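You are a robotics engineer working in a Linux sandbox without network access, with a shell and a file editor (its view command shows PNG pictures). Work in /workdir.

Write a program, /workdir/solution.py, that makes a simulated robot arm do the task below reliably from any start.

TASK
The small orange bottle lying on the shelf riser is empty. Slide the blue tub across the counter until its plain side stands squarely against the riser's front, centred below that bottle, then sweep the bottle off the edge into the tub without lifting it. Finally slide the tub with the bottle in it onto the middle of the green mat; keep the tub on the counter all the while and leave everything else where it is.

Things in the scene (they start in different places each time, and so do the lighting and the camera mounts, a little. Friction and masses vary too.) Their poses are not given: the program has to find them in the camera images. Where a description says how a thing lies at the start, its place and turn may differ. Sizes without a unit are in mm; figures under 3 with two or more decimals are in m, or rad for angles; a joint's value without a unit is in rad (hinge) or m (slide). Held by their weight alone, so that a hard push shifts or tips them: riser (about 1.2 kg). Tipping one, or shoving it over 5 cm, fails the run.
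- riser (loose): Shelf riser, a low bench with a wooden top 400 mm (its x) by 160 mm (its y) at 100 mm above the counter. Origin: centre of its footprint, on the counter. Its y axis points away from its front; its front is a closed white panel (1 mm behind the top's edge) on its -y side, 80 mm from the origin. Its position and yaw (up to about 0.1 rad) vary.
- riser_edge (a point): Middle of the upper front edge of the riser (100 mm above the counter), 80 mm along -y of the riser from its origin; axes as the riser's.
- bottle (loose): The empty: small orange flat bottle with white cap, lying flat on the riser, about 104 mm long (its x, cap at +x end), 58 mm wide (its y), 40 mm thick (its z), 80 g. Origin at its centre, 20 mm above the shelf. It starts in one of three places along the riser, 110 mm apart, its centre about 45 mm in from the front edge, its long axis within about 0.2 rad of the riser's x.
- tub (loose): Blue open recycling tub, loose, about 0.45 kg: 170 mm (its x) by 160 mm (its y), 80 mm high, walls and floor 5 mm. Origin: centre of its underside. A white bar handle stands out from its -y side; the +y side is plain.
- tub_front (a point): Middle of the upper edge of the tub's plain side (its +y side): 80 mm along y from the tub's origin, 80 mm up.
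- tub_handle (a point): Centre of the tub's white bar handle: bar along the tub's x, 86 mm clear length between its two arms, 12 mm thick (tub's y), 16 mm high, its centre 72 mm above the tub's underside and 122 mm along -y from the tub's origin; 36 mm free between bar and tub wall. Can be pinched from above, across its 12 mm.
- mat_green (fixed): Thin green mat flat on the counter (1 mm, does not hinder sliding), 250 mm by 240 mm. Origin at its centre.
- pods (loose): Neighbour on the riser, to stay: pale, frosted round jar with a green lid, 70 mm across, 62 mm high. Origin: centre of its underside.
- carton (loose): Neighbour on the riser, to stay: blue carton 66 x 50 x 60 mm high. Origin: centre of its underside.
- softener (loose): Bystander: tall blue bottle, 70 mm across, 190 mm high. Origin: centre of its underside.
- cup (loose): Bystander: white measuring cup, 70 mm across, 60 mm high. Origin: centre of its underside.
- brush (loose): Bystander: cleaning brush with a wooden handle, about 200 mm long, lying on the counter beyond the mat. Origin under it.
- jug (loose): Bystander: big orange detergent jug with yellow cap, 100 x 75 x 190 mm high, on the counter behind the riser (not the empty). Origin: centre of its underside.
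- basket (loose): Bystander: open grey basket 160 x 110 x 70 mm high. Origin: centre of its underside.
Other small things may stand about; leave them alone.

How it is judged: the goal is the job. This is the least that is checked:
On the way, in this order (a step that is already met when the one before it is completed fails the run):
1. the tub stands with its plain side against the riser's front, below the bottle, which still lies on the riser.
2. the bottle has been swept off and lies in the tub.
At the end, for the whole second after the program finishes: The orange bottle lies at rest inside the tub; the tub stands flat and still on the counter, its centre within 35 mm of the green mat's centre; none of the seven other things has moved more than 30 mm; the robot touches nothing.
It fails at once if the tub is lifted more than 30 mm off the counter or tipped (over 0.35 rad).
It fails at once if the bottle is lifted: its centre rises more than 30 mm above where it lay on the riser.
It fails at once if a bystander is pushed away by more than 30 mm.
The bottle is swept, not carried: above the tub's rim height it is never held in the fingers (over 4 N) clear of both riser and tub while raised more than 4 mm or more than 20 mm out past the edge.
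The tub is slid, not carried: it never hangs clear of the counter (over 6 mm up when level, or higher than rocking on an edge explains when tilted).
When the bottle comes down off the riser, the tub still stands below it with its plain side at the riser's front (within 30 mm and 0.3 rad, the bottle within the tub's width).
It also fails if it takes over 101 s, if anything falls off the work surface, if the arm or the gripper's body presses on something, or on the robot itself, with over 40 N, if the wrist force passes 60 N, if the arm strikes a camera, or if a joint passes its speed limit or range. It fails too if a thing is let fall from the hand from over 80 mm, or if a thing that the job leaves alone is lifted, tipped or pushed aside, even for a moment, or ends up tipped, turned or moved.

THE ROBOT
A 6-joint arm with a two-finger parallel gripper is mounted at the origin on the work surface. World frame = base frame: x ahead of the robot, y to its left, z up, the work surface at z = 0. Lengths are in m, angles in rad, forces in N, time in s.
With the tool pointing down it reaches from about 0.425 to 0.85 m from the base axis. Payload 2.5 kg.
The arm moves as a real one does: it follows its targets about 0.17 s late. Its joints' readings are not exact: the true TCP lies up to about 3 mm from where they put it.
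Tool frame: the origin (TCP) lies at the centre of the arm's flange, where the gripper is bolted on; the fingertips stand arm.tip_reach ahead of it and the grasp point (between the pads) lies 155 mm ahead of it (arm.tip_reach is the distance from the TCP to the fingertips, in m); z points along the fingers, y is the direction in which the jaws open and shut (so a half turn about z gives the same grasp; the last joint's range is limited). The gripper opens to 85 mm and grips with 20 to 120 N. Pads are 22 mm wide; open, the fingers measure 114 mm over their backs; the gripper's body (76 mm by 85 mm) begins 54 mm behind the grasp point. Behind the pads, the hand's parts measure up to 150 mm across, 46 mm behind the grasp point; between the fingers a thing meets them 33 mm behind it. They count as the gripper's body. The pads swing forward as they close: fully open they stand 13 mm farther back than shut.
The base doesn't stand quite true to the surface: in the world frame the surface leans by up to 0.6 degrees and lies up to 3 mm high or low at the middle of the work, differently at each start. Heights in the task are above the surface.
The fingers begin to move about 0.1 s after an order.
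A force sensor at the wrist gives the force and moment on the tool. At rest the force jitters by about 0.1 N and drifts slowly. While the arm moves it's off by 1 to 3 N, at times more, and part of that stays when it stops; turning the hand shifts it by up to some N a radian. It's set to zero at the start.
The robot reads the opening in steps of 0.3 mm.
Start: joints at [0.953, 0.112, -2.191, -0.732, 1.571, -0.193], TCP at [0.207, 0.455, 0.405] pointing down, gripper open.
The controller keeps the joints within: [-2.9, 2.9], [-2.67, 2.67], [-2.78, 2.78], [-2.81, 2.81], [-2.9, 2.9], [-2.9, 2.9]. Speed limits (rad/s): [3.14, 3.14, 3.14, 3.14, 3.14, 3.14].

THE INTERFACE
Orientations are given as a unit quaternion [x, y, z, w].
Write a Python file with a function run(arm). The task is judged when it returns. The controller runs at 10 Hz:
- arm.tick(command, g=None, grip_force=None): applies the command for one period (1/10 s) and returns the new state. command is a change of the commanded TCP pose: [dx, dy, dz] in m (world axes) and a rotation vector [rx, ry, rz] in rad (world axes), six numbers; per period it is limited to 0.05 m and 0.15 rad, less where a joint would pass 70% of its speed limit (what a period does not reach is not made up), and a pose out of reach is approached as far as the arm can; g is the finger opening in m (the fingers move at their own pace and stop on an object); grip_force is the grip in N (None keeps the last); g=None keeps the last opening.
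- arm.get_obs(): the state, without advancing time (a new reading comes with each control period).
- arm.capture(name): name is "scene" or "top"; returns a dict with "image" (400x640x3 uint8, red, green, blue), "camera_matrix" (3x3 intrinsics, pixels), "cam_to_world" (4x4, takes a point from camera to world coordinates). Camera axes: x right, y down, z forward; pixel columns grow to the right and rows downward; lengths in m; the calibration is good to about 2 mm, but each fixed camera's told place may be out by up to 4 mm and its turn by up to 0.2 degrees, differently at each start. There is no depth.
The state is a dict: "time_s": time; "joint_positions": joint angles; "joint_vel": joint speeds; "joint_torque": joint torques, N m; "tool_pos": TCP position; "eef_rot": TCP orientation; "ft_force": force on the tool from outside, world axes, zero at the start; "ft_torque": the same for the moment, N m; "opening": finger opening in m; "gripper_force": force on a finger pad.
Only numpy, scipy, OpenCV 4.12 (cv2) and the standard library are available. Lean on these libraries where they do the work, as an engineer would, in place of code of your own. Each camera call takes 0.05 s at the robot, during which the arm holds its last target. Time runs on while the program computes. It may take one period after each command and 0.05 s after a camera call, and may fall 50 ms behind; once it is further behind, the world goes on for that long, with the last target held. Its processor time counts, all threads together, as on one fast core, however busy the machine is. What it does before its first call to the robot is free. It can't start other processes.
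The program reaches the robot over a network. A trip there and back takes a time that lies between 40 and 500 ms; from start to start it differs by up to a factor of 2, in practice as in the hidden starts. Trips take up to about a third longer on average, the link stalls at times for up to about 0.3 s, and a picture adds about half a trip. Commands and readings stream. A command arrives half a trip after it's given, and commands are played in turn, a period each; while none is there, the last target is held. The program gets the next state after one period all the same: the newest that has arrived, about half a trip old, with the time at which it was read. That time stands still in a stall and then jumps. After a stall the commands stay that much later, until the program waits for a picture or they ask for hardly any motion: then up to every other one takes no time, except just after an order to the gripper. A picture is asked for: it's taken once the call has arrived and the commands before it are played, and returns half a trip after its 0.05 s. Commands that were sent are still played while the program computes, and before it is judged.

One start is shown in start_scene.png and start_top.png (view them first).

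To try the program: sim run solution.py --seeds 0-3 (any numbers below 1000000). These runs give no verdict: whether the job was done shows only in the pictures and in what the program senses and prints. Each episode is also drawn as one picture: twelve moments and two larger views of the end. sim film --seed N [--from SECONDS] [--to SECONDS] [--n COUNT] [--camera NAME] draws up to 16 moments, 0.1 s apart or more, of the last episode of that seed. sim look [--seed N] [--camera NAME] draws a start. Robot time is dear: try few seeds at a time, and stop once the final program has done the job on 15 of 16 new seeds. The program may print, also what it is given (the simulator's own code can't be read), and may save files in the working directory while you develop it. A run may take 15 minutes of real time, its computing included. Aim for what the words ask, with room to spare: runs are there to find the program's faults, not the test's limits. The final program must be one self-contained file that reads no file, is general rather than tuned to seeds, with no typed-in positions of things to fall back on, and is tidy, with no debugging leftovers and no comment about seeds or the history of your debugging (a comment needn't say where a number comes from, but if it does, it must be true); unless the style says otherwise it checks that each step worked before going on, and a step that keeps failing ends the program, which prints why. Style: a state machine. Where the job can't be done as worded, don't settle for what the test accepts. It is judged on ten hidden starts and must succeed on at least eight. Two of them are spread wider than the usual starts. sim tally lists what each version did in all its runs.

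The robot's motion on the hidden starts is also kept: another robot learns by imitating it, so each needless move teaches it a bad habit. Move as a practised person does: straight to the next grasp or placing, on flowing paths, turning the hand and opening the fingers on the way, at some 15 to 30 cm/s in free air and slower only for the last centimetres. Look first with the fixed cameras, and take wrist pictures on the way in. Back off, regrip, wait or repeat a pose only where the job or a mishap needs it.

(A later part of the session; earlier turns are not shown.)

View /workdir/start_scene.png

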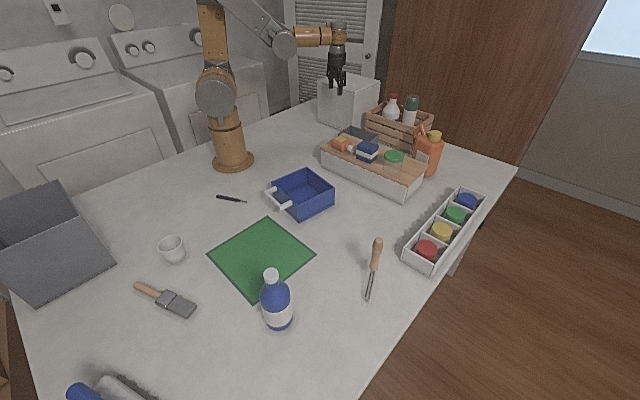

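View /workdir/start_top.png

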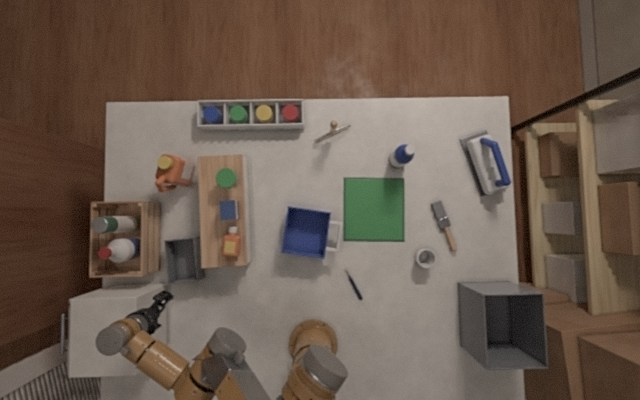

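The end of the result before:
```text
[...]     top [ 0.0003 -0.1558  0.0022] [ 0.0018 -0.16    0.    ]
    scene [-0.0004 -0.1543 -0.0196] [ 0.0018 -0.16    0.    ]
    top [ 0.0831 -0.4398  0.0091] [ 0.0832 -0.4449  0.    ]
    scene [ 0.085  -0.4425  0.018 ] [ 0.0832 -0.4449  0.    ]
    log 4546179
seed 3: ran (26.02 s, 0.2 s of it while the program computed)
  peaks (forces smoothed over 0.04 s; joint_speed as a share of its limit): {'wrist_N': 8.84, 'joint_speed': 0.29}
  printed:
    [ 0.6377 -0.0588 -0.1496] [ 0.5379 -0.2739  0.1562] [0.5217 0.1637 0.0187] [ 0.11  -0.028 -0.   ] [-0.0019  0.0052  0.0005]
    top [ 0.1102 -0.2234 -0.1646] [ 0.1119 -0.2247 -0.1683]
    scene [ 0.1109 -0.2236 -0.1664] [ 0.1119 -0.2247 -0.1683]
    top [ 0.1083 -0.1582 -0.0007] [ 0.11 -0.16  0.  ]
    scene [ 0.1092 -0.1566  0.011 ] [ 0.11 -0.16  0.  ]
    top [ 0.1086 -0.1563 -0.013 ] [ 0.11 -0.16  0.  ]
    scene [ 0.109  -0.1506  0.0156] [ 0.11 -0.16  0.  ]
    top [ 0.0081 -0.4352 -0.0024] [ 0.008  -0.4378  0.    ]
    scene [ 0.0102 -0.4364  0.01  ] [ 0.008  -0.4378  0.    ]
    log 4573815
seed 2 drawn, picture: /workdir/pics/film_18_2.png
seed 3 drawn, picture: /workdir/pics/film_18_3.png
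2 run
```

View /workdir/pics/film_18_2.png

```bash
cd /workdir; cat > lg.py <<'E'
import pickle,sys,numpy as np
from scipy.spatial.transform import Rotation as R
np.set_printoptions(precision=1,suppress=True,linewidth=220,floatmode='fixed')
ev=pickle.load(open(f'logs/{sys.argv[1]}.pkl','rb')); st=int(sys.argv[2]) if len(sys.argv)>2 else 1
o=ev[0][1]; p=o['tool_pos'].copy(); i=0
for e in ev[1:]:
    if e[0]=='cap': print('cap',e[1])
    if e[0]=='tick':
        p+=e[1][:3]; o=e[3]; i+=1; r=R.from_quat(o['eef_rot']).as_matrix()
        if i%st==0: print('%.2f'%o['time_s'],p*1e3,(o['tool_pos']-p)*1e3,'tilt',r[:2,2]*1e3,'yaw %.3f'%np.arctan2(r[1,0],r[0,0]),'F',o['ft_force'],'g %.1f %.0f'%(o['opening']*1e3,o['gripper_force']))
E
python3 lg.py 4546179; sim tally; python3 -c "import matplotlib"
```

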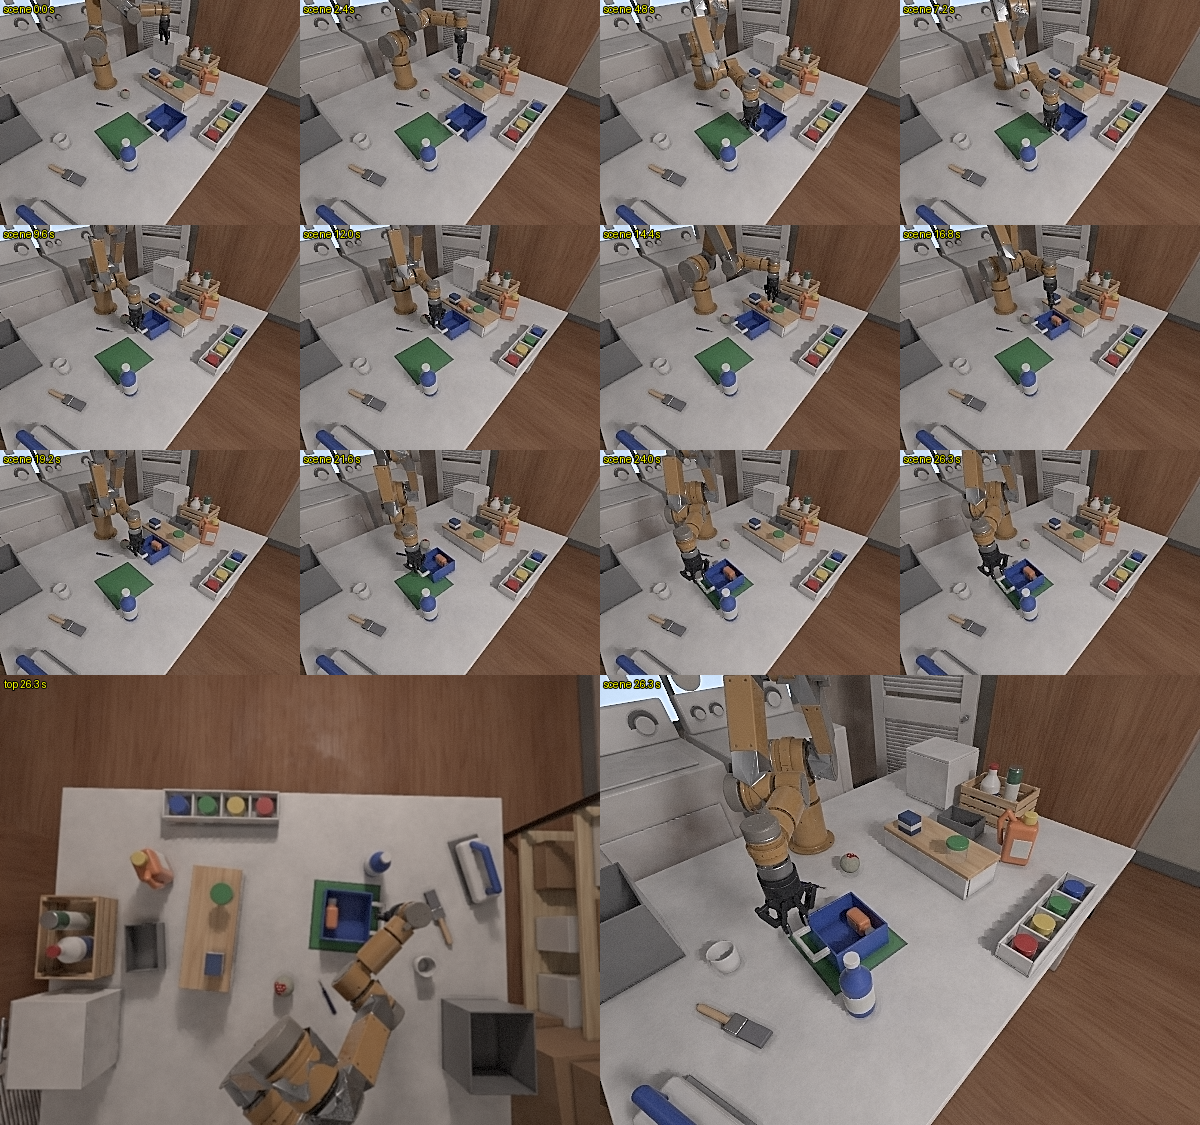

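```text
cap top
cap scene
0.72 [209.9 450.2 403.6] [-3.6  4.9  0.0] tilt [-2.6 -3.7] yaw 1.145 F [-0.1 -0.0 -0.2] g 85.5 0
0.82 [213.5 445.3 403.6] [-7.2  9.8  0.0] tilt [-2.6 -3.7] yaw 1.145 F [ 0.1  0.0 -0.0] g 85.5 0
0.93 [219.1 437.7 403.6] [-12.2  17.0   0.5] tilt [-1.7 -2.1] yaw 1.144 F [-0.6  0.4 -0.0] g 80.9 0
1.02 [228.5 424.7 403.7] [-19.3  27.1   1.3] tilt [1.2 1.9] yaw 1.138 F [-0.1  0.2  0.4] g 68.6 0
1.12 [240.8 407.9 403.7] [-27.8  38.5   0.9] tilt [1.7 2.4] yaw 1.127 F [-0.3  0.1  0.1] g 52.9 0
1.23 [255.5 387.8 403.7] [-36.9  51.1   1.0] tilt [2.3 3.2] yaw 1.112 F [-0.9 -0.1  0.1] g 37.4 0
1.32 [271.0 366.6 403.7] [-43.7  60.6   1.1] tilt [2.5 3.3] yaw 1.089 F [-0.6 -0.2 -0.6] g 34.1 0
1.40 [286.5 345.3 403.7] [-50.8  70.5   1.2] tilt [2.8 3.4] yaw 1.067 F [ 0.1 -0.4 -1.0] g 34.1 0
1.52 [302.0 324.1 403.8] [-49.3  68.8   1.4] tilt [3.4 3.5] yaw 1.022 F [ 0.2  0.3 -1.2] g 34.1 0
1.62 [317.4 302.9 403.8] [-51.1  71.3   1.5] tilt [3.7 3.5] yaw 0.985 F [ 0.3  0.1 -0.6] g 34.1 0
1.73 [332.9 281.7 403.8] [-50.0  69.8   1.7] tilt [4.5 3.7] yaw 0.940 F [-0.0 -0.7 -0.7] g 34.1 0
1.82 [348.4 260.5 403.8] [-50.0  69.9   2.0] tilt [5.6 4.0] yaw 0.898 F [ 0.5  0.1 -0.8] g 34.1 0
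1.93 [363.9 239.3 403.8] [-50.1  70.0   2.3] tilt [6.9 4.4] yaw 0.856 F [-1.4 -0.4  0.2] g 34.1 0
2.02 [379.4 218.0 403.9] [-50.1  70.0   2.5] tilt [8.0 4.4] yaw 0.814 F [-0.9  0.7 -0.2] g 34.1 0
2.12 [394.9 196.8 403.9] [-51.4  71.8   2.5] tilt [8.3 4.0] yaw 0.776 F [-0.3  0.3 -0.6] g 34.1 0
2.23 [410.4 175.6 403.9] [-50.3  70.0   2.5] tilt [8.5 3.3] yaw 0.731 F [-0.1  0.7 -0.5] g 34.1 0
2.32 [425.8 154.4 403.9] [-52.3  71.6   2.3] tilt [8.2 2.8] yaw 0.692 F [-0.1 -0.1 -0.4] g 34.1 0
2.42 [441.3 133.2 403.9] [-52.4  71.6   2.4] tilt [8.1 2.2] yaw 0.650 F [-1.2  0.3  0.2] g 34.1 0
2.52 [456.8 112.0 404.0] [-52.5  71.7   2.2] tilt [7.3 1.6] yaw 0.609 F [-0.4 -0.5  0.5] g 34.1 0
2.62 [472.3  90.7 404.0] [-51.3  70.0   1.9] tilt [6.3 1.0] yaw 0.563 F [-0.5 -0.5  0.0] g 34.1 0
2.73 [487.8  69.5 404.0] [-51.4  70.0   1.9] tilt [6.1 0.7] yaw 0.521 F [ 0.1  0.5 -0.9] g 34.1 0
2.82 [503.3  48.3 404.0] [-52.7  71.9   2.0] tilt [6.5 0.3] yaw 0.483 F [-1.5 -0.7 -1.0] g 34.1 0
2.92 [518.8  27.1 404.0] [-51.8  70.8   2.4] tilt [8.2 0.1] yaw 0.439 F [-1.0  0.6 -0.2] g 34.1 0
3.02 [534.2   5.9 404.1] [-53.6  73.3   2.4] tilt [ 8.2 -0.0] yaw 0.402 F [-0.4 -0.6 -0.1] g 34.1 0
3.12 [549.7 -15.3 404.1] [-52.5  71.9   2.3] tilt [ 7.7 -0.4] yaw 0.358 F [-0.5 -0.5 -0.1] g 34.1 0
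3.21 [565.2 -36.6 404.1] [-55.1  75.4   2.2] tilt [ 7.4 -0.5] yaw 0.325 F [-0.8 -1.1 -0.1] g 34.1 0
3.33 [580.6 -57.6 403.5] [-52.5  71.8   2.6] tilt [ 6.9 -0.8] yaw 0.276 F [-0.3 -1.1 -0.1] g 34.1 0
3.42 [595.3 -77.8 399.5] [-53.0  72.5   6.6] tilt [ 6.7 -1.0] yaw 0.237 F [-0.8 -0.4  0.4] g 34.1 0
3.52 [608.8 -96.2 390.9] [-51.0  69.7  15.0] tilt [ 6.3 -1.1] yaw 0.195 F [0.0 0.5 0.6] g 34.1 0
3.62 [ 620.1 -111.7  377.1] [-46.9  64.0  28.3] tilt [ 6.6 -1.5] yaw 0.154 F [-1.4 -1.3  0.4] g 34.1 0
3.70 [ 628.6 -123.1  359.1] [-42.8  58.3  44.1] tilt [ 7.1 -1.7] yaw 0.120 F [-0.5 -1.3  0.7] g 34.1 0
3.81 [ 634.0 -130.4  338.9] [-33.1  44.7  57.4] tilt [ 6.2 -1.7] yaw 0.079 F [-0.9  0.2  1.4] g 34.1 0
3.92 [ 637.1 -134.6  318.1] [-23.1  30.6  65.2] tilt [ 3.8 -1.1] yaw 0.044 F [-0.5 -0.3  0.9] g 34.1 0
4.03 [ 638.5 -136.3  298.0] [-14.2  18.1  67.9] tilt [ 3.6 -1.1] yaw 0.016 F [ 0.1 -1.1 -0.0] g 34.1 0
4.12 [ 638.8 -136.6  281.8] [-7.9  9.4 64.7] tilt [ 2.4 -0.7] yaw -0.002 F [-1.2 -1.2  0.3] g 34.1 0
4.22 [ 638.8 -136.6  270.6] [-4.0  4.1 57.0] tilt [ 1.7 -0.4] yaw -0.012 F [-0.5 -0.7  0.1] g 34.1 0
4.33 [ 638.9 -136.5  262.5] [-1.5  0.8 43.3] tilt [ 1.0 -0.2] yaw -0.019 F [-0.3 -0.8 -0.6] g 34.1 0
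4.42 [ 638.9 -136.5  254.6] [-0.4 -0.4 35.8] tilt [ 1.9 -0.5] yaw -0.021 F [-1.5 -1.0 -0.4] g 34.1 0
4.53 [ 638.9 -136.5  246.6] [-0.2 -0.6 29.1] tilt [ 1.2 -0.1] yaw -0.022 F [-1.6 -0.4 -0.0] g 34.1 0
4.60 [ 638.9 -136.5  238.7] [-0.1 -0.7 30.0] tilt [ 2.3 -0.6] yaw -0.022 F [-0.7 -0.5  0.0] g 34.1 0
4.72 [ 638.9 -136.4  231.7] [ 0.2 -0.8 28.1] tilt [ 4.8 -1.5] yaw -0.023 F [-0.4 -0.9  0.7] g 34.1 0
4.81 [ 638.9 -136.4  229.2] [ 0.2 -0.8 23.2] tilt [ 5.0 -1.6] yaw -0.023 F [-0.5 -0.0 -0.2] g 34.1 0
4.91 [ 638.9 -136.4  229.2] [ 0.1 -0.7 15.0] tilt [ 4.5 -1.4] yaw -0.023 F [-0.9 -0.9 -0.2] g 34.1 0
5.02 [ 638.9 -136.4  229.2] [-0.3 -0.2  6.5] tilt [ 2.7 -0.4] yaw -0.023 F [-1.1 -0.5 -0.7] g 34.1 0
5.11 [ 638.9 -136.4  229.2] [-0.4  0.1  2.1] tilt [1.6 0.0] yaw -0.023 F [-0.8 -0.9 -0.8] g 34.1 0
5.21 [ 638.9 -136.4  229.2] [-0.1  0.2  1.3] tilt [ 3.4 -0.6] yaw -0.022 F [-0.9 -0.7 -0.1] g 34.1 0
5.32 [ 638.9 -136.4  229.2] [0.2 0.2 1.6] tilt [ 5.0 -1.2] yaw -0.022 F [-0.8 -0.5  0.0] g 34.1 0
5.42 [ 638.9 -136.4  229.2] [0.2 0.2 1.5] tilt [ 5.0 -1.2] yaw -0.022 F [-1.0 -0.4  0.1] g 34.1 0
5.52 [ 638.9 -136.4  229.2] [0.2 0.2 1.3] tilt [ 4.9 -1.2] yaw -0.022 F [-1.0 -0.5  0.2] g 34.1 0
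5.62 [ 638.9 -136.4  229.2] [0.2 0.2 1.2] tilt [ 4.7 -1.1] yaw -0.022 F [-0.9 -0.5  0.1] g 31.7 0
5.72 [ 638.9 -136.4  229.2] [0.2 0.0 1.3] tilt [ 4.4 -2.6] yaw -0.022 F [-2.0 -4.5  0.9] g 16.9 1
5.82 [ 638.9 -136.4  229.2] [0.4 0.2 1.5] tilt [ 5.6 -1.6] yaw -0.022 F [-1.3 -1.4  3.0] g 11.2 43
5.92 [ 638.9 -136.4  229.2] [0.3 0.2 1.5] tilt [ 5.6 -1.2] yaw -0.022 F [-1.2 -1.2  2.0] g 11.2 43
6.02 [ 638.9 -136.4  229.2] [0.4 0.1 1.6] tilt [ 5.8 -1.1] yaw -0.022 F [-1.3 -1.0  1.8] g 11.2 43
6.12 [ 638.9 -136.4  229.2] [0.3 0.1 1.5] tilt [ 5.6 -1.1] yaw -0.022 F [-1.3 -0.9  1.8] g 11.2 43
6.21 [ 638.9 -136.4  229.2] [0.4 0.1 1.5] tilt [ 5.8 -1.1] yaw -0.022 F [-2.0 -0.7  3.1] g 11.2 43
6.32 [ 638.9 -136.4  229.2] [0.4 0.1 1.5] tilt [ 5.8 -1.1] yaw -0.022 F [-2.1 -0.6  3.5] g 11.2 43
cap top
cap scene
7.04 [ 635.6 -135.7  229.2] [ 3.7 -0.6  1.5] tilt [ 5.9 -1.1] yaw -0.022 F [-2.4 -0.5  4.5] g 11.2 43
7.13 [ 629.4 -134.3  229.2] [10.0 -2.0  1.6] tilt [ 6.0 -1.1] yaw -0.022 F [-2.5 -0.4  4.6] g 11.2 43
7.23 [ 617.6 -131.6  229.2] [21.7 -4.7  1.5] tilt [ 6.1 -1.1] yaw -0.022 F [ 0.2 -1.2  4.5] g 11.2 43
7.34 [ 603.3 -128.3  229.1] [33.8 -7.2  1.6] tilt [ 7.2 -1.5] yaw -0.024 F [ 1.0 -1.4  6.0] g 11.2 43
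7.42 [ 588.9 -125.1  229.1] [44.2 -9.0  1.6] tilt [ 7.4 -1.4] yaw -0.024 F [ 1.8 -1.8  5.8] g 11.2 43
7.54 [ 574.5 -121.8  229.1] [47.9 -9.6  1.6] tilt [ 7.6 -1.4] yaw -0.027 F [ 1.7 -1.0  6.0] g 11.2 43
7.64 [ 560.1 -118.6  229.1] [ 49.5 -10.0   1.6] tilt [ 7.4 -1.3] yaw -0.030 F [ 1.6 -1.3  6.1] g 11.2 43
7.74 [ 545.7 -115.3  229.0] [ 50.1 -10.2   1.7] tilt [ 7.3 -1.3] yaw -0.034 F [ 1.2 -1.2  5.1] g 11.2 43
7.83 [ 531.3 -112.0  229.0] [ 51.4 -10.5   1.7] tilt [ 7.3 -1.3] yaw -0.038 F [ 0.7 -2.1  5.1] g 11.2 43
7.94 [ 516.9 -108.8  229.0] [ 50.3 -10.3   1.7] tilt [ 7.2 -1.4] yaw -0.043 F [ 0.4 -1.0  4.7] g 11.2 43
8.04 [ 502.5 -105.5  229.0] [ 50.3 -10.3   1.7] tilt [ 7.3 -1.4] yaw -0.047 F [ 0.6 -0.4  4.7] g 11.2 43
8.13 [ 488.2 -102.3  228.9] [ 51.6 -10.7   1.7] tilt [ 7.4 -1.5] yaw -0.051 F [ 0.9 -0.8  4.5] g 11.2 43
8.24 [473.8 -99.0 228.9] [ 50.4 -10.5   1.7] tilt [ 7.4 -1.5] yaw -0.056 F [ 0.8 -0.7  3.7] g 11.2 43
8.33 [459.4 -95.7 228.9] [ 51.6 -10.8   1.8] tilt [ 7.5 -1.5] yaw -0.060 F [ 0.8 -0.8  3.9] g 11.2 43
8.44 [447.1 -90.5 228.9] [ 48.4 -12.5   1.7] tilt [ 7.6 -1.6] yaw -0.065 F [ 1.2 -1.6  3.2] g 11.2 43
8.54 [439.1 -82.8 228.9] [ 42.0 -17.0   1.7] tilt [ 7.8 -1.7] yaw -0.070 F [ 1.3 -0.6  2.9] g 11.2 43
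8.64 [435.4 -74.4 228.9] [ 31.6 -22.0   1.7] tilt [ 7.9 -2.0] yaw -0.074 F [ 1.2 -1.7  2.9] g 11.2 43
8.72 [434.2 -66.8 228.9] [ 22.2 -25.8   1.7] tilt [ 7.9 -2.3] yaw -0.076 F [ 0.9 -1.7  2.4] g 11.2 43
8.84 [434.2 -60.4 228.9] [ 11.0 -25.4   1.7] tilt [ 7.6 -2.5] yaw -0.081 F [-0.9 -2.3  2.8] g 11.2 43
8.93 [434.5 -57.1 228.9] [  5.6 -22.1   1.6] tilt [ 6.9 -2.1] yaw -0.082 F [-0.9 -1.4  0.9] g 11.2 43
9.04 [434.7 -55.1 228.9] [  1.8 -14.8   1.7] tilt [ 6.3 -1.6] yaw -0.082 F [-1.1 -1.4  0.1] g 11.2 43
9.14 [434.8 -53.1 228.9] [  0.7 -10.0   1.7] tilt [ 6.5 -1.6] yaw -0.082 F [-0.6 -1.6  0.8] g 11.2 43
9.23 [435.0 -51.2 229.0] [ 0.4 -7.9  1.8] tilt [ 6.8 -1.8] yaw -0.082 F [-0.7 -1.4  1.8] g 11.2 43
9.34 [435.1 -49.6 229.0] [ 0.3 -6.5  1.8] tilt [ 6.9 -2.1] yaw -0.082 F [-0.8 -2.0  3.7] g 11.2 43
9.44 [435.1 -49.6 229.0] [ 0.3 -4.4  1.8] tilt [ 6.8 -2.5] yaw -0.083 F [-0.7 -2.6  4.9] g 11.2 43
9.53 [435.1 -49.6 229.0] [ 0.4 -2.7  1.8] tilt [ 6.8 -2.6] yaw -0.083 F [-1.1 -3.0  5.7] g 11.2 43
9.62 [435.1 -49.6 229.0] [ 0.5 -1.8  1.8] tilt [ 5.9 -6.0] yaw -0.084 F [-1.1 -6.8  4.5] g 11.2 43
9.74 [435.1 -49.6 229.0] [ 0.6 -0.8  1.8] tilt [ 5.9 -5.6] yaw -0.084 F [-1.2 -5.8  5.5] g 11.2 43
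9.83 [435.1 -49.6 229.0] [ 0.6 -0.7  1.8] tilt [ 5.8 -5.7] yaw -0.084 F [-1.2 -5.9  5.5] g 11.2 43
9.93 [435.1 -49.6 229.0] [ 0.6 -0.6  1.8] tilt [ 5.8 -5.7] yaw -0.084 F [-1.4 -5.9  5.5] g 11.2 43
10.04 [435.1 -49.6 229.0] [ 0.6 -0.6  1.8] tilt [ 5.9 -5.7] yaw -0.084 F [-1.4 -5.8  5.5] g 11.2 43
10.14 [435.1 -49.6 229.0] [ 0.6 -0.7  1.8] tilt [ 6.0 -5.7] yaw -0.084 F [-1.4 -5.8  5.5] g 11.2 43
cap top
cap scene
10.84 [435.1 -49.6 229.0] [ 0.6 -0.6  1.8] tilt [ 5.8 -5.7] yaw -0.084 F [-1.4 -5.9  5.5] g 11.2 43
10.94 [435.1 -49.6 229.0] [ 0.6 -0.6  1.8] tilt [ 5.9 -5.7] yaw -0.084 F [-1.4 -5.9  5.5] g 11.2 43
11.05 [435.1 -49.6 229.0] [ 0.3 -0.1  1.1] tilt [ 4.6 -1.9] yaw -0.083 F [-0.9 -1.0  0.4] g 15.7 0
11.14 [435.1 -49.6 229.0] [0.0 0.3 0.8] tilt [ 3.7 -0.8] yaw -0.083 F [-0.6 -0.7  0.2] g 29.3 0
11.25 [435.1 -49.6 229.0] [0.0 0.5 0.7] tilt [ 3.5 -0.7] yaw -0.082 F [-0.8 -0.6  0.1] g 34.1 0
11.34 [435.1 -49.6 229.0] [-0.0  0.5  0.7] tilt [ 3.3 -0.6] yaw -0.082 F [-0.9 -0.6 -0.0] g 34.1 0
11.43 [435.1 -49.6 231.5] [-0.0  0.5 -1.8] tilt [ 3.4 -0.6] yaw -0.082 F [-0.9 -0.4  0.1] g 34.1 0
11.54 [435.1 -49.6 238.9] [ 0.0  0.5 -9.3] tilt [ 3.3 -0.6] yaw -0.082 F [-0.8 -0.6  0.1] g 34.1 0
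11.65 [435.1 -49.7 251.3] [  0.0   0.5 -21.6] tilt [ 3.3 -0.6] yaw -0.082 F [-0.8 -0.7 -0.0] g 34.1 0
11.75 [435.0 -49.7 268.7] [ -0.1   0.7 -37.2] tilt [1.1 0.2] yaw -0.082 F [-0.7 -0.4 -0.5] g 34.1 0
11.85 [435.0 -49.7 291.1] [  0.0   0.5 -53.0] tilt [1.1 0.1] yaw -0.082 F [-0.6 -1.1 -0.3] g 34.1 0
11.95 [435.0 -47.2 316.0] [  0.0  -2.0 -66.9] tilt [0.9 0.2] yaw -0.083 F [-0.7 -0.6  0.2] g 34.1 0
12.04 [435.4 -39.6 339.1] [ -0.6  -9.5 -75.8] tilt [-0.2  0.6] yaw -0.083 F [-1.0 -0.5 -0.7] g 34.1 0
12.14 [436.0 -26.0 355.5] [ -1.4 -22.9 -72.4] tilt [-1.1  0.8] yaw -0.082 F [-0.8 -0.7 -1.2] g 34.1 0
12.24 [436.8  -8.7 363.0] [ -2.0 -38.1 -56.4] tilt [0.8 0.1] yaw -0.070 F [ 0.1 -1.6 -0.7] g 34.1 0
12.34 [437.8   9.7 364.1] [ -2.7 -50.2 -34.4] tilt [ 3.6 -0.7] yaw -0.037 F [-0.5 -1.2  0.9] g 34.1 0
12.44 [438.7  28.2 364.2] [ -3.4 -57.2 -16.0] tilt [ 5.9 -1.3] yaw 0.022 F [-0.1 -1.1  1.4] g 34.1 0
12.55 [439.6  46.6 364.3] [ -3.9 -59.0  -4.7] tilt [ 6.2 -1.1] yaw 0.107 F [-0.3 -1.5  0.6] g 34.1 0
12.65 [440.5  65.1 364.3] [ -4.4 -60.0  -1.4] tilt [ 4.2 -0.2] yaw 0.197 F [-0.5 -0.9  1.0] g 34.1 0
12.73 [441.5  83.6 364.4] [ -4.7 -63.4  -0.8] tilt [2.3 0.6] yaw 0.274 F [ 0.5 -0.8  0.2] g 34.1 0
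12.83 [442.4 102.1 364.4] [ -4.9 -63.5   0.3] tilt [3.7 0.7] yaw 0.369 F [0.0 0.3 0.7] g 34.1 0
12.95 [443.3 120.6 364.5] [ -4.8 -60.6   0.4] tilt [3.2 1.2] yaw 0.479 F [-0.1 -1.3  0.3] g 34.1 0
13.05 [444.2 139.1 364.6] [ -4.8 -60.7   0.3] tilt [2.8 1.6] yaw 0.574 F [-0.2 -0.1  0.4] g 34.1 0
13.15 [445.2 157.6 364.6] [ -4.8 -61.4   0.3] tilt [2.5 1.9] yaw 0.666 F [ 0.6 -0.8  0.4] g 34.1 0
13.24 [446.1 176.0 364.7] [ -4.9 -63.7   0.2] tilt [2.1 2.0] yaw 0.750 F [ 0.2 -0.1 -0.2] g 34.1 0
13.34 [447.0 194.5 364.7] [ -4.9 -64.0   0.2] tilt [1.8 2.5] yaw 0.844 F [-0.1 -0.3 -0.8] g 34.1 0
13.44 [447.9 213.0 364.8] [ -4.9 -64.2   0.2] tilt [1.3 2.7] yaw 0.939 F [-0.1  0.1 -0.5] g 34.1 0
13.55 [448.9 231.3 364.8] [ -4.8 -62.5   0.2] tilt [0.8 2.9] yaw 1.042 F [-0.3  0.1 -0.2] g 34.1 0
13.65 [449.6 246.2 358.5] [ -4.6 -59.0   6.5] tilt [0.3 3.1] yaw 1.136 F [ 0.1 -0.7  0.6] g 34.1 0
13.73 [450.0 253.7 344.0] [ -4.2 -51.2  21.0] tilt [-0.2  3.1] yaw 1.216 F [-0.1 -0.4 -0.3] g 34.1 0
13.85 [450.2 255.7 329.8] [ -3.2 -32.1  34.9] tilt [0.6 3.8] yaw 1.323 F [ 0.4 -0.2  0.4] g 34.1 0
13.94 [450.2 255.8 317.6] [ -2.7 -18.0  42.5] tilt [-1.3  3.6] yaw 1.395 F [0.1 1.2 0.9] g 34.1 0
14.03 [450.2 255.8 305.6] [-2.1 -8.2 45.1] tilt [-1.1  3.7] yaw 1.445 F [0.2 0.5 0.6] g 34.1 0
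14.14 [450.3 255.9 293.7] [-1.4 -2.6 42.9] tilt [-1.9  3.3] yaw 1.473 F [0.8 0.6 0.6] g 34.1 0
14.25 [450.0 252.7 284.0] [-1.0  2.4 38.6] tilt [-2.8  2.9] yaw 1.483 F [-0.1  0.4 -0.0] g 34.1 0
14.34 [449.4 245.4 282.9] [-0.2 10.2 28.7] tilt [-2.5  3.0] yaw 1.485 F [ 0.4  0.5 -0.6] g 34.1 0
14.45 [448.8 238.4 282.9] [ 0.4 17.1 16.0] tilt [-2.6  3.0] yaw 1.487 F [0.2 0.2 0.0] g 34.1 0
14.53 [448.3 231.5 282.9] [ 0.4 22.7  7.2] tilt [-4.0  2.7] yaw 1.488 F [-0.3  0.6 -1.3] g 34.1 0
14.65 [447.7 224.5 282.8] [ 0.6 23.6  1.8] tilt [-3.4  2.7] yaw 1.489 F [-0.2  0.8 -0.1] g 34.1 0
14.75 [447.1 217.6 282.8] [ 1.5 23.9  1.4] tilt [-0.3  4.4] yaw 1.489 F [-0.0  2.0  0.9] g 34.1 0
14.84 [446.5 210.6 282.8] [ 1.7 24.3  0.5] tilt [-1.2  3.9] yaw 1.488 F [-0.1  0.6 -0.3] g 34.1 0
14.93 [446.0 203.7 282.8] [ 2.0 24.8  0.8] tilt [-0.1  4.2] yaw 1.488 F [-0.4  0.5 -0.3] g 34.1 0
15.03 [445.4 196.7 282.7] [ 2.2 25.3  1.0] tilt [0.5 4.4] yaw 1.488 F [-0.3  0.1  0.0] g 34.1 0
15.14 [444.8 189.8 282.7] [ 2.2 24.1  1.2] tilt [1.1 4.5] yaw 1.488 F [0.2 0.6 0.2] g 34.1 0
15.24 [444.2 182.8 282.7] [ 2.2 24.1  1.2] tilt [1.3 4.5] yaw 1.488 F [-0.4  0.7 -0.2] g 34.1 0
15.34 [443.6 175.8 282.7] [ 2.2 24.1  1.2] tilt [1.4 4.5] yaw 1.488 F [0.0 0.8 0.3] g 34.1 0
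15.44 [443.1 168.9 282.7] [ 2.3 24.1  1.3] tilt [1.5 4.5] yaw 1.488 F [0.2 0.6 0.3] g 34.1 0
15.53 [442.5 161.9 282.6] [ 2.3 24.7  1.3] tilt [1.6 4.5] yaw 1.488 F [-0.1  0.4 -0.1] g 34.1 0
15.64 [441.9 154.7 282.8] [ 2.3 24.4  1.1] tilt [1.6 4.4] yaw 1.488 F [0.1 0.4 0.5] g 34.1 0
15.75 [441.2 145.9 288.8] [ 2.4 25.6 -5.0] tilt [1.4 4.2] yaw 1.488 F [-0.0  0.7  0.3] g 34.1 0
15.85 [440.7 141.1 304.2] [  2.2  23.4 -20.4] tilt [1.4 4.2] yaw 1.488 F [-0.0  0.6  0.3] g 34.1 0
15.94 [440.2 133.7 323.1] [  2.2  24.2 -39.0] tilt [0.3 4.4] yaw 1.488 F [ 0.7  0.8 -0.7] g 34.1 0
16.05 [439.6 121.2 334.2] [  2.1  28.1 -44.9] tilt [0.5 4.2] yaw 1.487 F [ 0.1 -0.2 -0.9] g 34.1 0
16.12 [439.2 108.1 334.5] [  2.0  36.4 -37.1] tilt [-0.3  4.3] yaw 1.487 F [-0.1  0.4 -1.0] g 34.1 0
16.25 [438.9  95.1 334.4] [  1.3  40.6 -17.3] tilt [1.9 4.7] yaw 1.468 F [-0.1  0.6  0.7] g 34.1 0
16.35 [438.5  82.1 334.4] [ 1.4 43.2 -3.7] tilt [7.5 5.0] yaw 1.408 F [0.6 0.4 1.7] g 34.1 0
16.44 [438.2  69.1 334.3] [ 1.7 44.9  1.6] tilt [9.9 4.7] yaw 1.324 F [0.2 0.4 0.5] g 34.1 0
16.55 [437.8  56.1 334.3] [ 1.3 44.0  2.2] tilt [7.2 4.3] yaw 1.209 F [ 0.0 -0.5 -0.3] g 34.1 0
16.64 [437.4  43.0 334.3] [ 1.2 45.1  2.0] tilt [5.2 4.2] yaw 1.108 F [ 0.0 -0.2 -0.2] g 34.1 0
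16.73 [437.1  30.0 334.2] [ 1.1 46.2  1.5] tilt [3.3 4.2] yaw 1.006 F [-0.9 -0.6  0.1] g 34.1 0
16.79 [436.7  17.0 334.2] [ 1.3 51.7  1.6] tilt [3.8 4.0] yaw 0.941 F [-0.5 -0.5 -0.1] g 34.1 0
16.94 [436.3   4.0 334.1] [ 1.1 45.2  1.7] tilt [4.5 3.8] yaw 0.773 F [-0.3 -0.4  0.6] g 34.1 0
17.05 [436.0  -9.0 334.1] [ 1.1 45.6  1.7] tilt [4.8 3.2] yaw 0.667 F [-0.0 -1.0  0.2] g 34.1 0
17.14 [435.6 -22.0 334.0] [ 1.2 53.1  1.7] tilt [4.9 3.5] yaw 0.616 F [-0.6  0.7 -0.1] g 34.1 0
17.25 [435.3 -34.4 330.1] [ 1.3 55.3  5.6] tilt [5.2 3.2] yaw 0.526 F [-0.2  0.6 -0.1] g 34.1 0
17.35 [435.1 -43.9 316.7] [ 1.2 52.8 19.0] tilt [5.4 2.5] yaw 0.423 F [-0.6  1.0 -0.4] g 34.1 0
17.43 [435.0 -48.4 297.9] [ 1.0 46.7 37.7] tilt [5.4 2.1] yaw 0.332 F [-0.6 -0.2 -0.6] g 34.1 0
17.55 [435.0 -49.6 281.9] [ 0.6 32.9 54.1] tilt [7.6 0.9] yaw 0.203 F [-0.3 -0.2  0.6] g 34.1 0
17.65 [435.0 -49.7 270.5] [ 0.6 20.7 63.3] tilt [12.1 -1.1] yaw 0.098 F [-0.8 -1.0  1.6] g 34.1 0
17.74 [435.0 -49.7 262.4] [ 0.7 11.3 62.6] tilt [13.1 -2.1] yaw 0.019 F [-0.9 -1.9  0.3] g 34.1 0
17.85 [435.0 -49.7 254.5] [ 0.8  4.1 53.3] tilt [10.9 -1.7] yaw -0.041 F [-1.2 -0.4  0.5] g 34.1 0
17.95 [435.1 -49.7 246.5] [ 0.7  1.1 44.7] tilt [ 7.9 -0.7] yaw -0.067 F [-1.0 -0.8 -0.4] g 34.1 0
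18.05 [435.1 -49.6 238.5] [ 0.6  0.1 39.6] tilt [ 6.8 -0.3] yaw -0.077 F [-0.7 -0.9  0.1] g 34.1 0
18.14 [435.1 -49.6 231.5] [ 0.7 -0.2 37.8] tilt [ 7.4 -0.5] yaw -0.080 F [-0.6 -0.3 -0.2] g 34.1 0
18.24 [435.1 -49.6 229.0] [ 0.8 -0.2 32.1] tilt [ 8.5 -0.8] yaw -0.081 F [-0.3 -0.3  0.2] g 34.1 0
18.34 [435.1 -49.6 229.0] [ 1.0 -0.3 24.1] tilt [ 9.1 -1.1] yaw -0.081 F [-0.2 -0.8  0.0] g 34.1 0
18.44 [435.1 -49.6 229.0] [ 0.7 -0.2 15.9] tilt [ 8.1 -0.7] yaw -0.081 F [-0.7 -0.1  0.4] g 34.1 0
18.55 [435.1 -49.6 229.0] [ 0.4 -0.1  7.9] tilt [ 6.3 -0.2] yaw -0.081 F [-0.9 -0.1 -0.9] g 34.1 0
18.63 [435.1 -49.6 229.0] [ 0.4 -0.1  4.1] tilt [ 5.7 -0.5] yaw -0.082 F [-0.8 -0.4 -0.4] g 34.1 0
18.75 [435.1 -49.6 229.0] [ 0.3 -0.1  2.3] tilt [ 5.8 -1.0] yaw -0.083 F [-0.8 -0.5  0.0] g 34.1 0
18.85 [435.1 -49.6 229.0] [ 0.3 -0.1  1.9] tilt [ 6.1 -1.3] yaw -0.083 F [-0.7 -0.4  0.1] g 31.7 0
18.94 [435.1 -49.6 229.0] [ 0.3 -0.1  1.8] tilt [ 5.9 -1.4] yaw -0.083 F [-0.8 -0.3  0.1] g 18.1 0
18.97 [435.1 -49.6 229.0] [ 0.3 -0.1  1.7] tilt [ 5.7 -1.4] yaw -0.083 F [-0.8 -0.3  0.0] g 14.5 0
19.15 [435.1 -49.6 229.0] [ 0.3 -0.5  1.8] tilt [ 5.7 -4.6] yaw -0.083 F [-3.6 -3.0  5.7] g 11.2 43
19.25 [435.1 -49.6 229.0] [ 0.3 -0.5  1.8] tilt [ 5.9 -4.4] yaw -0.084 F [-3.8 -3.1  6.5] g 11.2 43
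19.34 [435.1 -49.6 229.0] [ 0.3 -0.5  1.8] tilt [ 5.9 -4.4] yaw -0.084 F [-3.7 -3.2  6.5] g 11.2 43
cap top
cap scene
20.04 [434.9 -52.1 228.9] [0.5 2.0 1.8] tilt [ 5.8 -4.4] yaw -0.084 F [-3.7 -3.2  6.5] g 11.2 43
20.12 [434.3 -59.4 228.9] [1.1 9.3 1.9] tilt [ 5.9 -4.5] yaw -0.084 F [-3.7 -3.2  6.4] g 11.2 43
20.23 [433.7 -71.8 228.9] [ 1.8 21.7  1.9] tilt [ 5.8 -4.4] yaw -0.084 F [-3.7 -3.0  6.4] g 11.2 43
20.34 [434.0 -86.6 228.8] [ 1.4 35.3  1.9] tilt [7.7 1.0] yaw -0.082 F [-0.8  2.6  5.0] g 11.2 42
20.43 [ 435.6 -101.5  228.8] [-0.5 44.8  2.0] tilt [8.1 1.0] yaw -0.081 F [-0.9  2.1  2.5] g 11.2 42
20.54 [ 438.3 -116.1  228.8] [-3.7 47.7  1.9] tilt [8.0 0.5] yaw -0.081 F [-1.0  2.4  4.1] g 11.2 42
20.64 [ 441.8 -130.6  228.7] [-6.8 48.2  1.8] tilt [ 7.8 -0.0] yaw -0.082 F [-1.2  2.8  7.1] g 11.2 43
20.73 [ 445.3 -145.1  228.7] [-9.2 49.3  1.6] tilt [7.9 0.1] yaw -0.083 F [-1.2  2.8  8.6] g 11.2 43
20.84 [ 448.8 -159.5  228.6] [-10.4  48.4   1.4] tilt [7.9 0.1] yaw -0.083 F [-1.8  2.5 10.0] g 11.2 43
20.94 [ 452.3 -174.0  228.6] [-11.0  48.9   1.3] tilt [7.7 0.1] yaw -0.083 F [-1.7  2.1 10.4] g 11.2 43
21.04 [ 455.8 -188.5  228.6] [-11.2  49.1   1.3] tilt [ 7.4 -0.2] yaw -0.083 F [-1.6  3.3 10.2] g 11.2 43
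21.14 [ 459.3 -203.0  228.5] [-11.4  49.0   1.6] tilt [ 7.1 -1.0] yaw -0.083 F [-1.8  1.6  6.7] g 11.2 43
21.23 [ 462.8 -217.4  228.5] [-11.8  50.3   1.5] tilt [ 6.7 -1.1] yaw -0.083 F [-2.1  2.7  5.7] g 11.2 43
21.34 [ 466.4 -231.9  228.5] [-11.6  49.1   1.5] tilt [ 6.5 -1.1] yaw -0.083 F [-1.4  2.1  6.4] g 11.2 43
21.43 [ 469.9 -246.4  228.4] [-11.9  50.3   1.5] tilt [ 6.5 -1.1] yaw -0.083 F [-1.3  1.5  6.4] g 11.2 43
21.53 [ 473.4 -260.9  228.4] [-12.0  50.4   1.4] tilt [ 6.3 -1.2] yaw -0.083 F [-1.4  1.9  6.5] g 11.2 43
21.64 [ 476.9 -275.3  228.4] [-11.7  49.2   1.3] tilt [ 6.0 -1.1] yaw -0.083 F [-2.1  2.2  6.7] g 11.2 43
21.74 [ 480.4 -289.8  228.3] [-11.8  49.2   1.3] tilt [ 6.0 -1.2] yaw -0.083 F [-1.6  2.1  7.6] g 11.2 43
21.84 [ 483.9 -304.3  228.3] [-11.8  49.2   1.2] tilt [ 5.8 -1.1] yaw -0.083 F [-0.8  1.4  7.1] g 11.2 43
21.94 [ 487.4 -318.7  228.2] [-11.8  49.2   1.1] tilt [ 5.7 -1.1] yaw -0.083 F [-1.4  1.4  7.9] g 11.2 43
22.03 [ 490.3 -330.5  228.2] [-11.5  47.7   1.0] tilt [ 5.6 -1.1] yaw -0.083 F [-1.1  1.8  8.3] g 11.2 43
22.14 [ 491.8 -336.6  228.2] [-9.2 38.1  1.0] tilt [ 5.5 -1.2] yaw -0.083 F [-1.7  1.9  8.9] g 11.2 43
22.24 [ 492.7 -340.3  228.2] [-6.7 27.7  0.9] tilt [ 5.3 -1.2] yaw -0.083 F [-1.3  1.1  7.6] g 11.2 43
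22.34 [ 492.7 -340.3  228.2] [-4.0 15.4  0.8] tilt [ 5.4 -1.5] yaw -0.084 F [-0.9  1.4  8.1] g 11.2 43
22.43 [ 492.7 -340.3  228.2] [-2.2  7.8  0.8] tilt [ 5.4 -1.4] yaw -0.084 F [-1.5  1.6  8.3] g 11.2 43
22.53 [ 492.7 -340.3  228.2] [-1.0  2.8  0.7] tilt [ 5.2 -1.3] yaw -0.084 F [-1.1  1.4  8.0] g 11.2 43
22.63 [ 492.7 -340.3  228.2] [-0.6  0.9  0.7] tilt [ 5.2 -1.2] yaw -0.084 F [-1.6  2.1  8.7] g 11.2 43
22.74 [ 492.7 -340.3  228.2] [-0.4  0.5  0.7] tilt [ 5.1 -1.1] yaw -0.083 F [-1.8  2.1  8.8] g 11.2 43
22.84 [ 492.7 -340.3  228.2] [-0.4  0.3  0.4] tilt [ 3.3 -1.6] yaw -0.083 F [-1.2 -1.3  1.0] g 13.6 0
22.94 [ 492.7 -340.3  228.2] [-1.0  0.4 -1.5] tilt [-0.0  2.2] yaw -0.084 F [-0.8 -0.4 -0.4] g 28.1 0
23.04 [ 492.7 -340.3  228.2] [-0.7  0.2 -1.0] tilt [0.9 1.2] yaw -0.084 F [-1.0 -0.5 -0.1] g 34.1 0
23.14 [ 492.7 -340.3  228.2] [-0.6  0.1 -0.7] tilt [1.5 0.7] yaw -0.084 F [-0.9 -0.5  0.5] g 34.1 0
23.23 [ 492.6 -340.3  230.3] [-0.5 -0.0 -2.8] tilt [1.5 0.6] yaw -0.084 F [-0.9 -0.5  0.1] g 34.1 0
23.33 [ 492.6 -340.3  236.6] [-0.4 -0.1 -8.6] tilt [2.2 0.0] yaw -0.084 F [-0.9 -0.4  0.2] g 34.1 0
23.43 [ 492.6 -340.3  247.1] [ -0.3  -0.1 -18.4] tilt [ 3.1 -0.6] yaw -0.084 F [-0.9 -0.5 -0.1] g 34.1 0
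23.53 [ 492.6 -340.4  261.8] [ -0.0   0.0 -31.3] tilt [ 3.5 -0.6] yaw -0.083 F [-0.8 -0.5 -0.4] g 34.1 0
23.64 [ 492.5 -340.4  279.6] [  0.3  -0.0 -43.3] tilt [ 3.9 -1.0] yaw -0.083 F [-0.9 -0.6 -0.5] g 34.1 0
23.74 [ 492.5 -340.5  294.3] [  0.5   0.0 -48.5] tilt [ 4.4 -1.3] yaw -0.083 F [-0.4 -0.2 -0.3] g 34.1 0
23.84 [ 492.5 -340.5  304.8] [  0.5   0.1 -45.9] tilt [ 4.4 -1.4] yaw -0.083 F [-0.6 -1.0 -0.1] g 34.1 0
23.94 [ 492.4 -340.5  311.1] [  0.2   0.4 -36.4] tilt [ 4.4 -1.3] yaw -0.083 F [-1.3 -1.3 -0.2] g 34.1 0
24.03 [ 492.4 -340.6  313.2] [  0.2   0.5 -24.3] tilt [ 5.3 -2.2] yaw -0.083 F [-1.1 -1.2 -0.1] g 34.1 0
24.14 [ 492.4 -340.6  313.2] [  0.2   0.5 -11.0] tilt [ 6.2 -3.0] yaw -0.083 F [-0.4 -0.1  0.8] g 34.1 0
24.23 [ 492.4 -340.6  313.2] [ 0.2  0.6 -3.8] tilt [ 6.2 -3.0] yaw -0.083 F [-0.8 -0.6  0.9] g 34.1 0
24.33 [ 492.4 -340.6  313.2] [ 0.1  0.5 -0.4] tilt [ 5.2 -2.1] yaw -0.082 F [-1.1 -0.7  0.4] g 34.1 0
cap top
cap scene
version 1, grab.py: 4 runs, on seeds 0-3; peak wrist force 0 N, highest fall 0 mm, largest shift of a thing to be left alone 0 mm
version 2, grab.py: 12 runs, on seeds 4-15; peak wrist force 0 N, highest fall 0 mm, largest shift of a thing to be left alone 0 mm
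version 3, dev.py: 2 runs, on seeds 2-3; peak wrist force 11 N, highest fall 59 mm, largest shift of a thing to be left alone 2 mm
The program as it stands hasn't run.
Traceback (most recent call last):
  File "<string>", line 1, in <module>
    import matplotlib
ModuleNotFoundError: No module named 'matplotlib'
```

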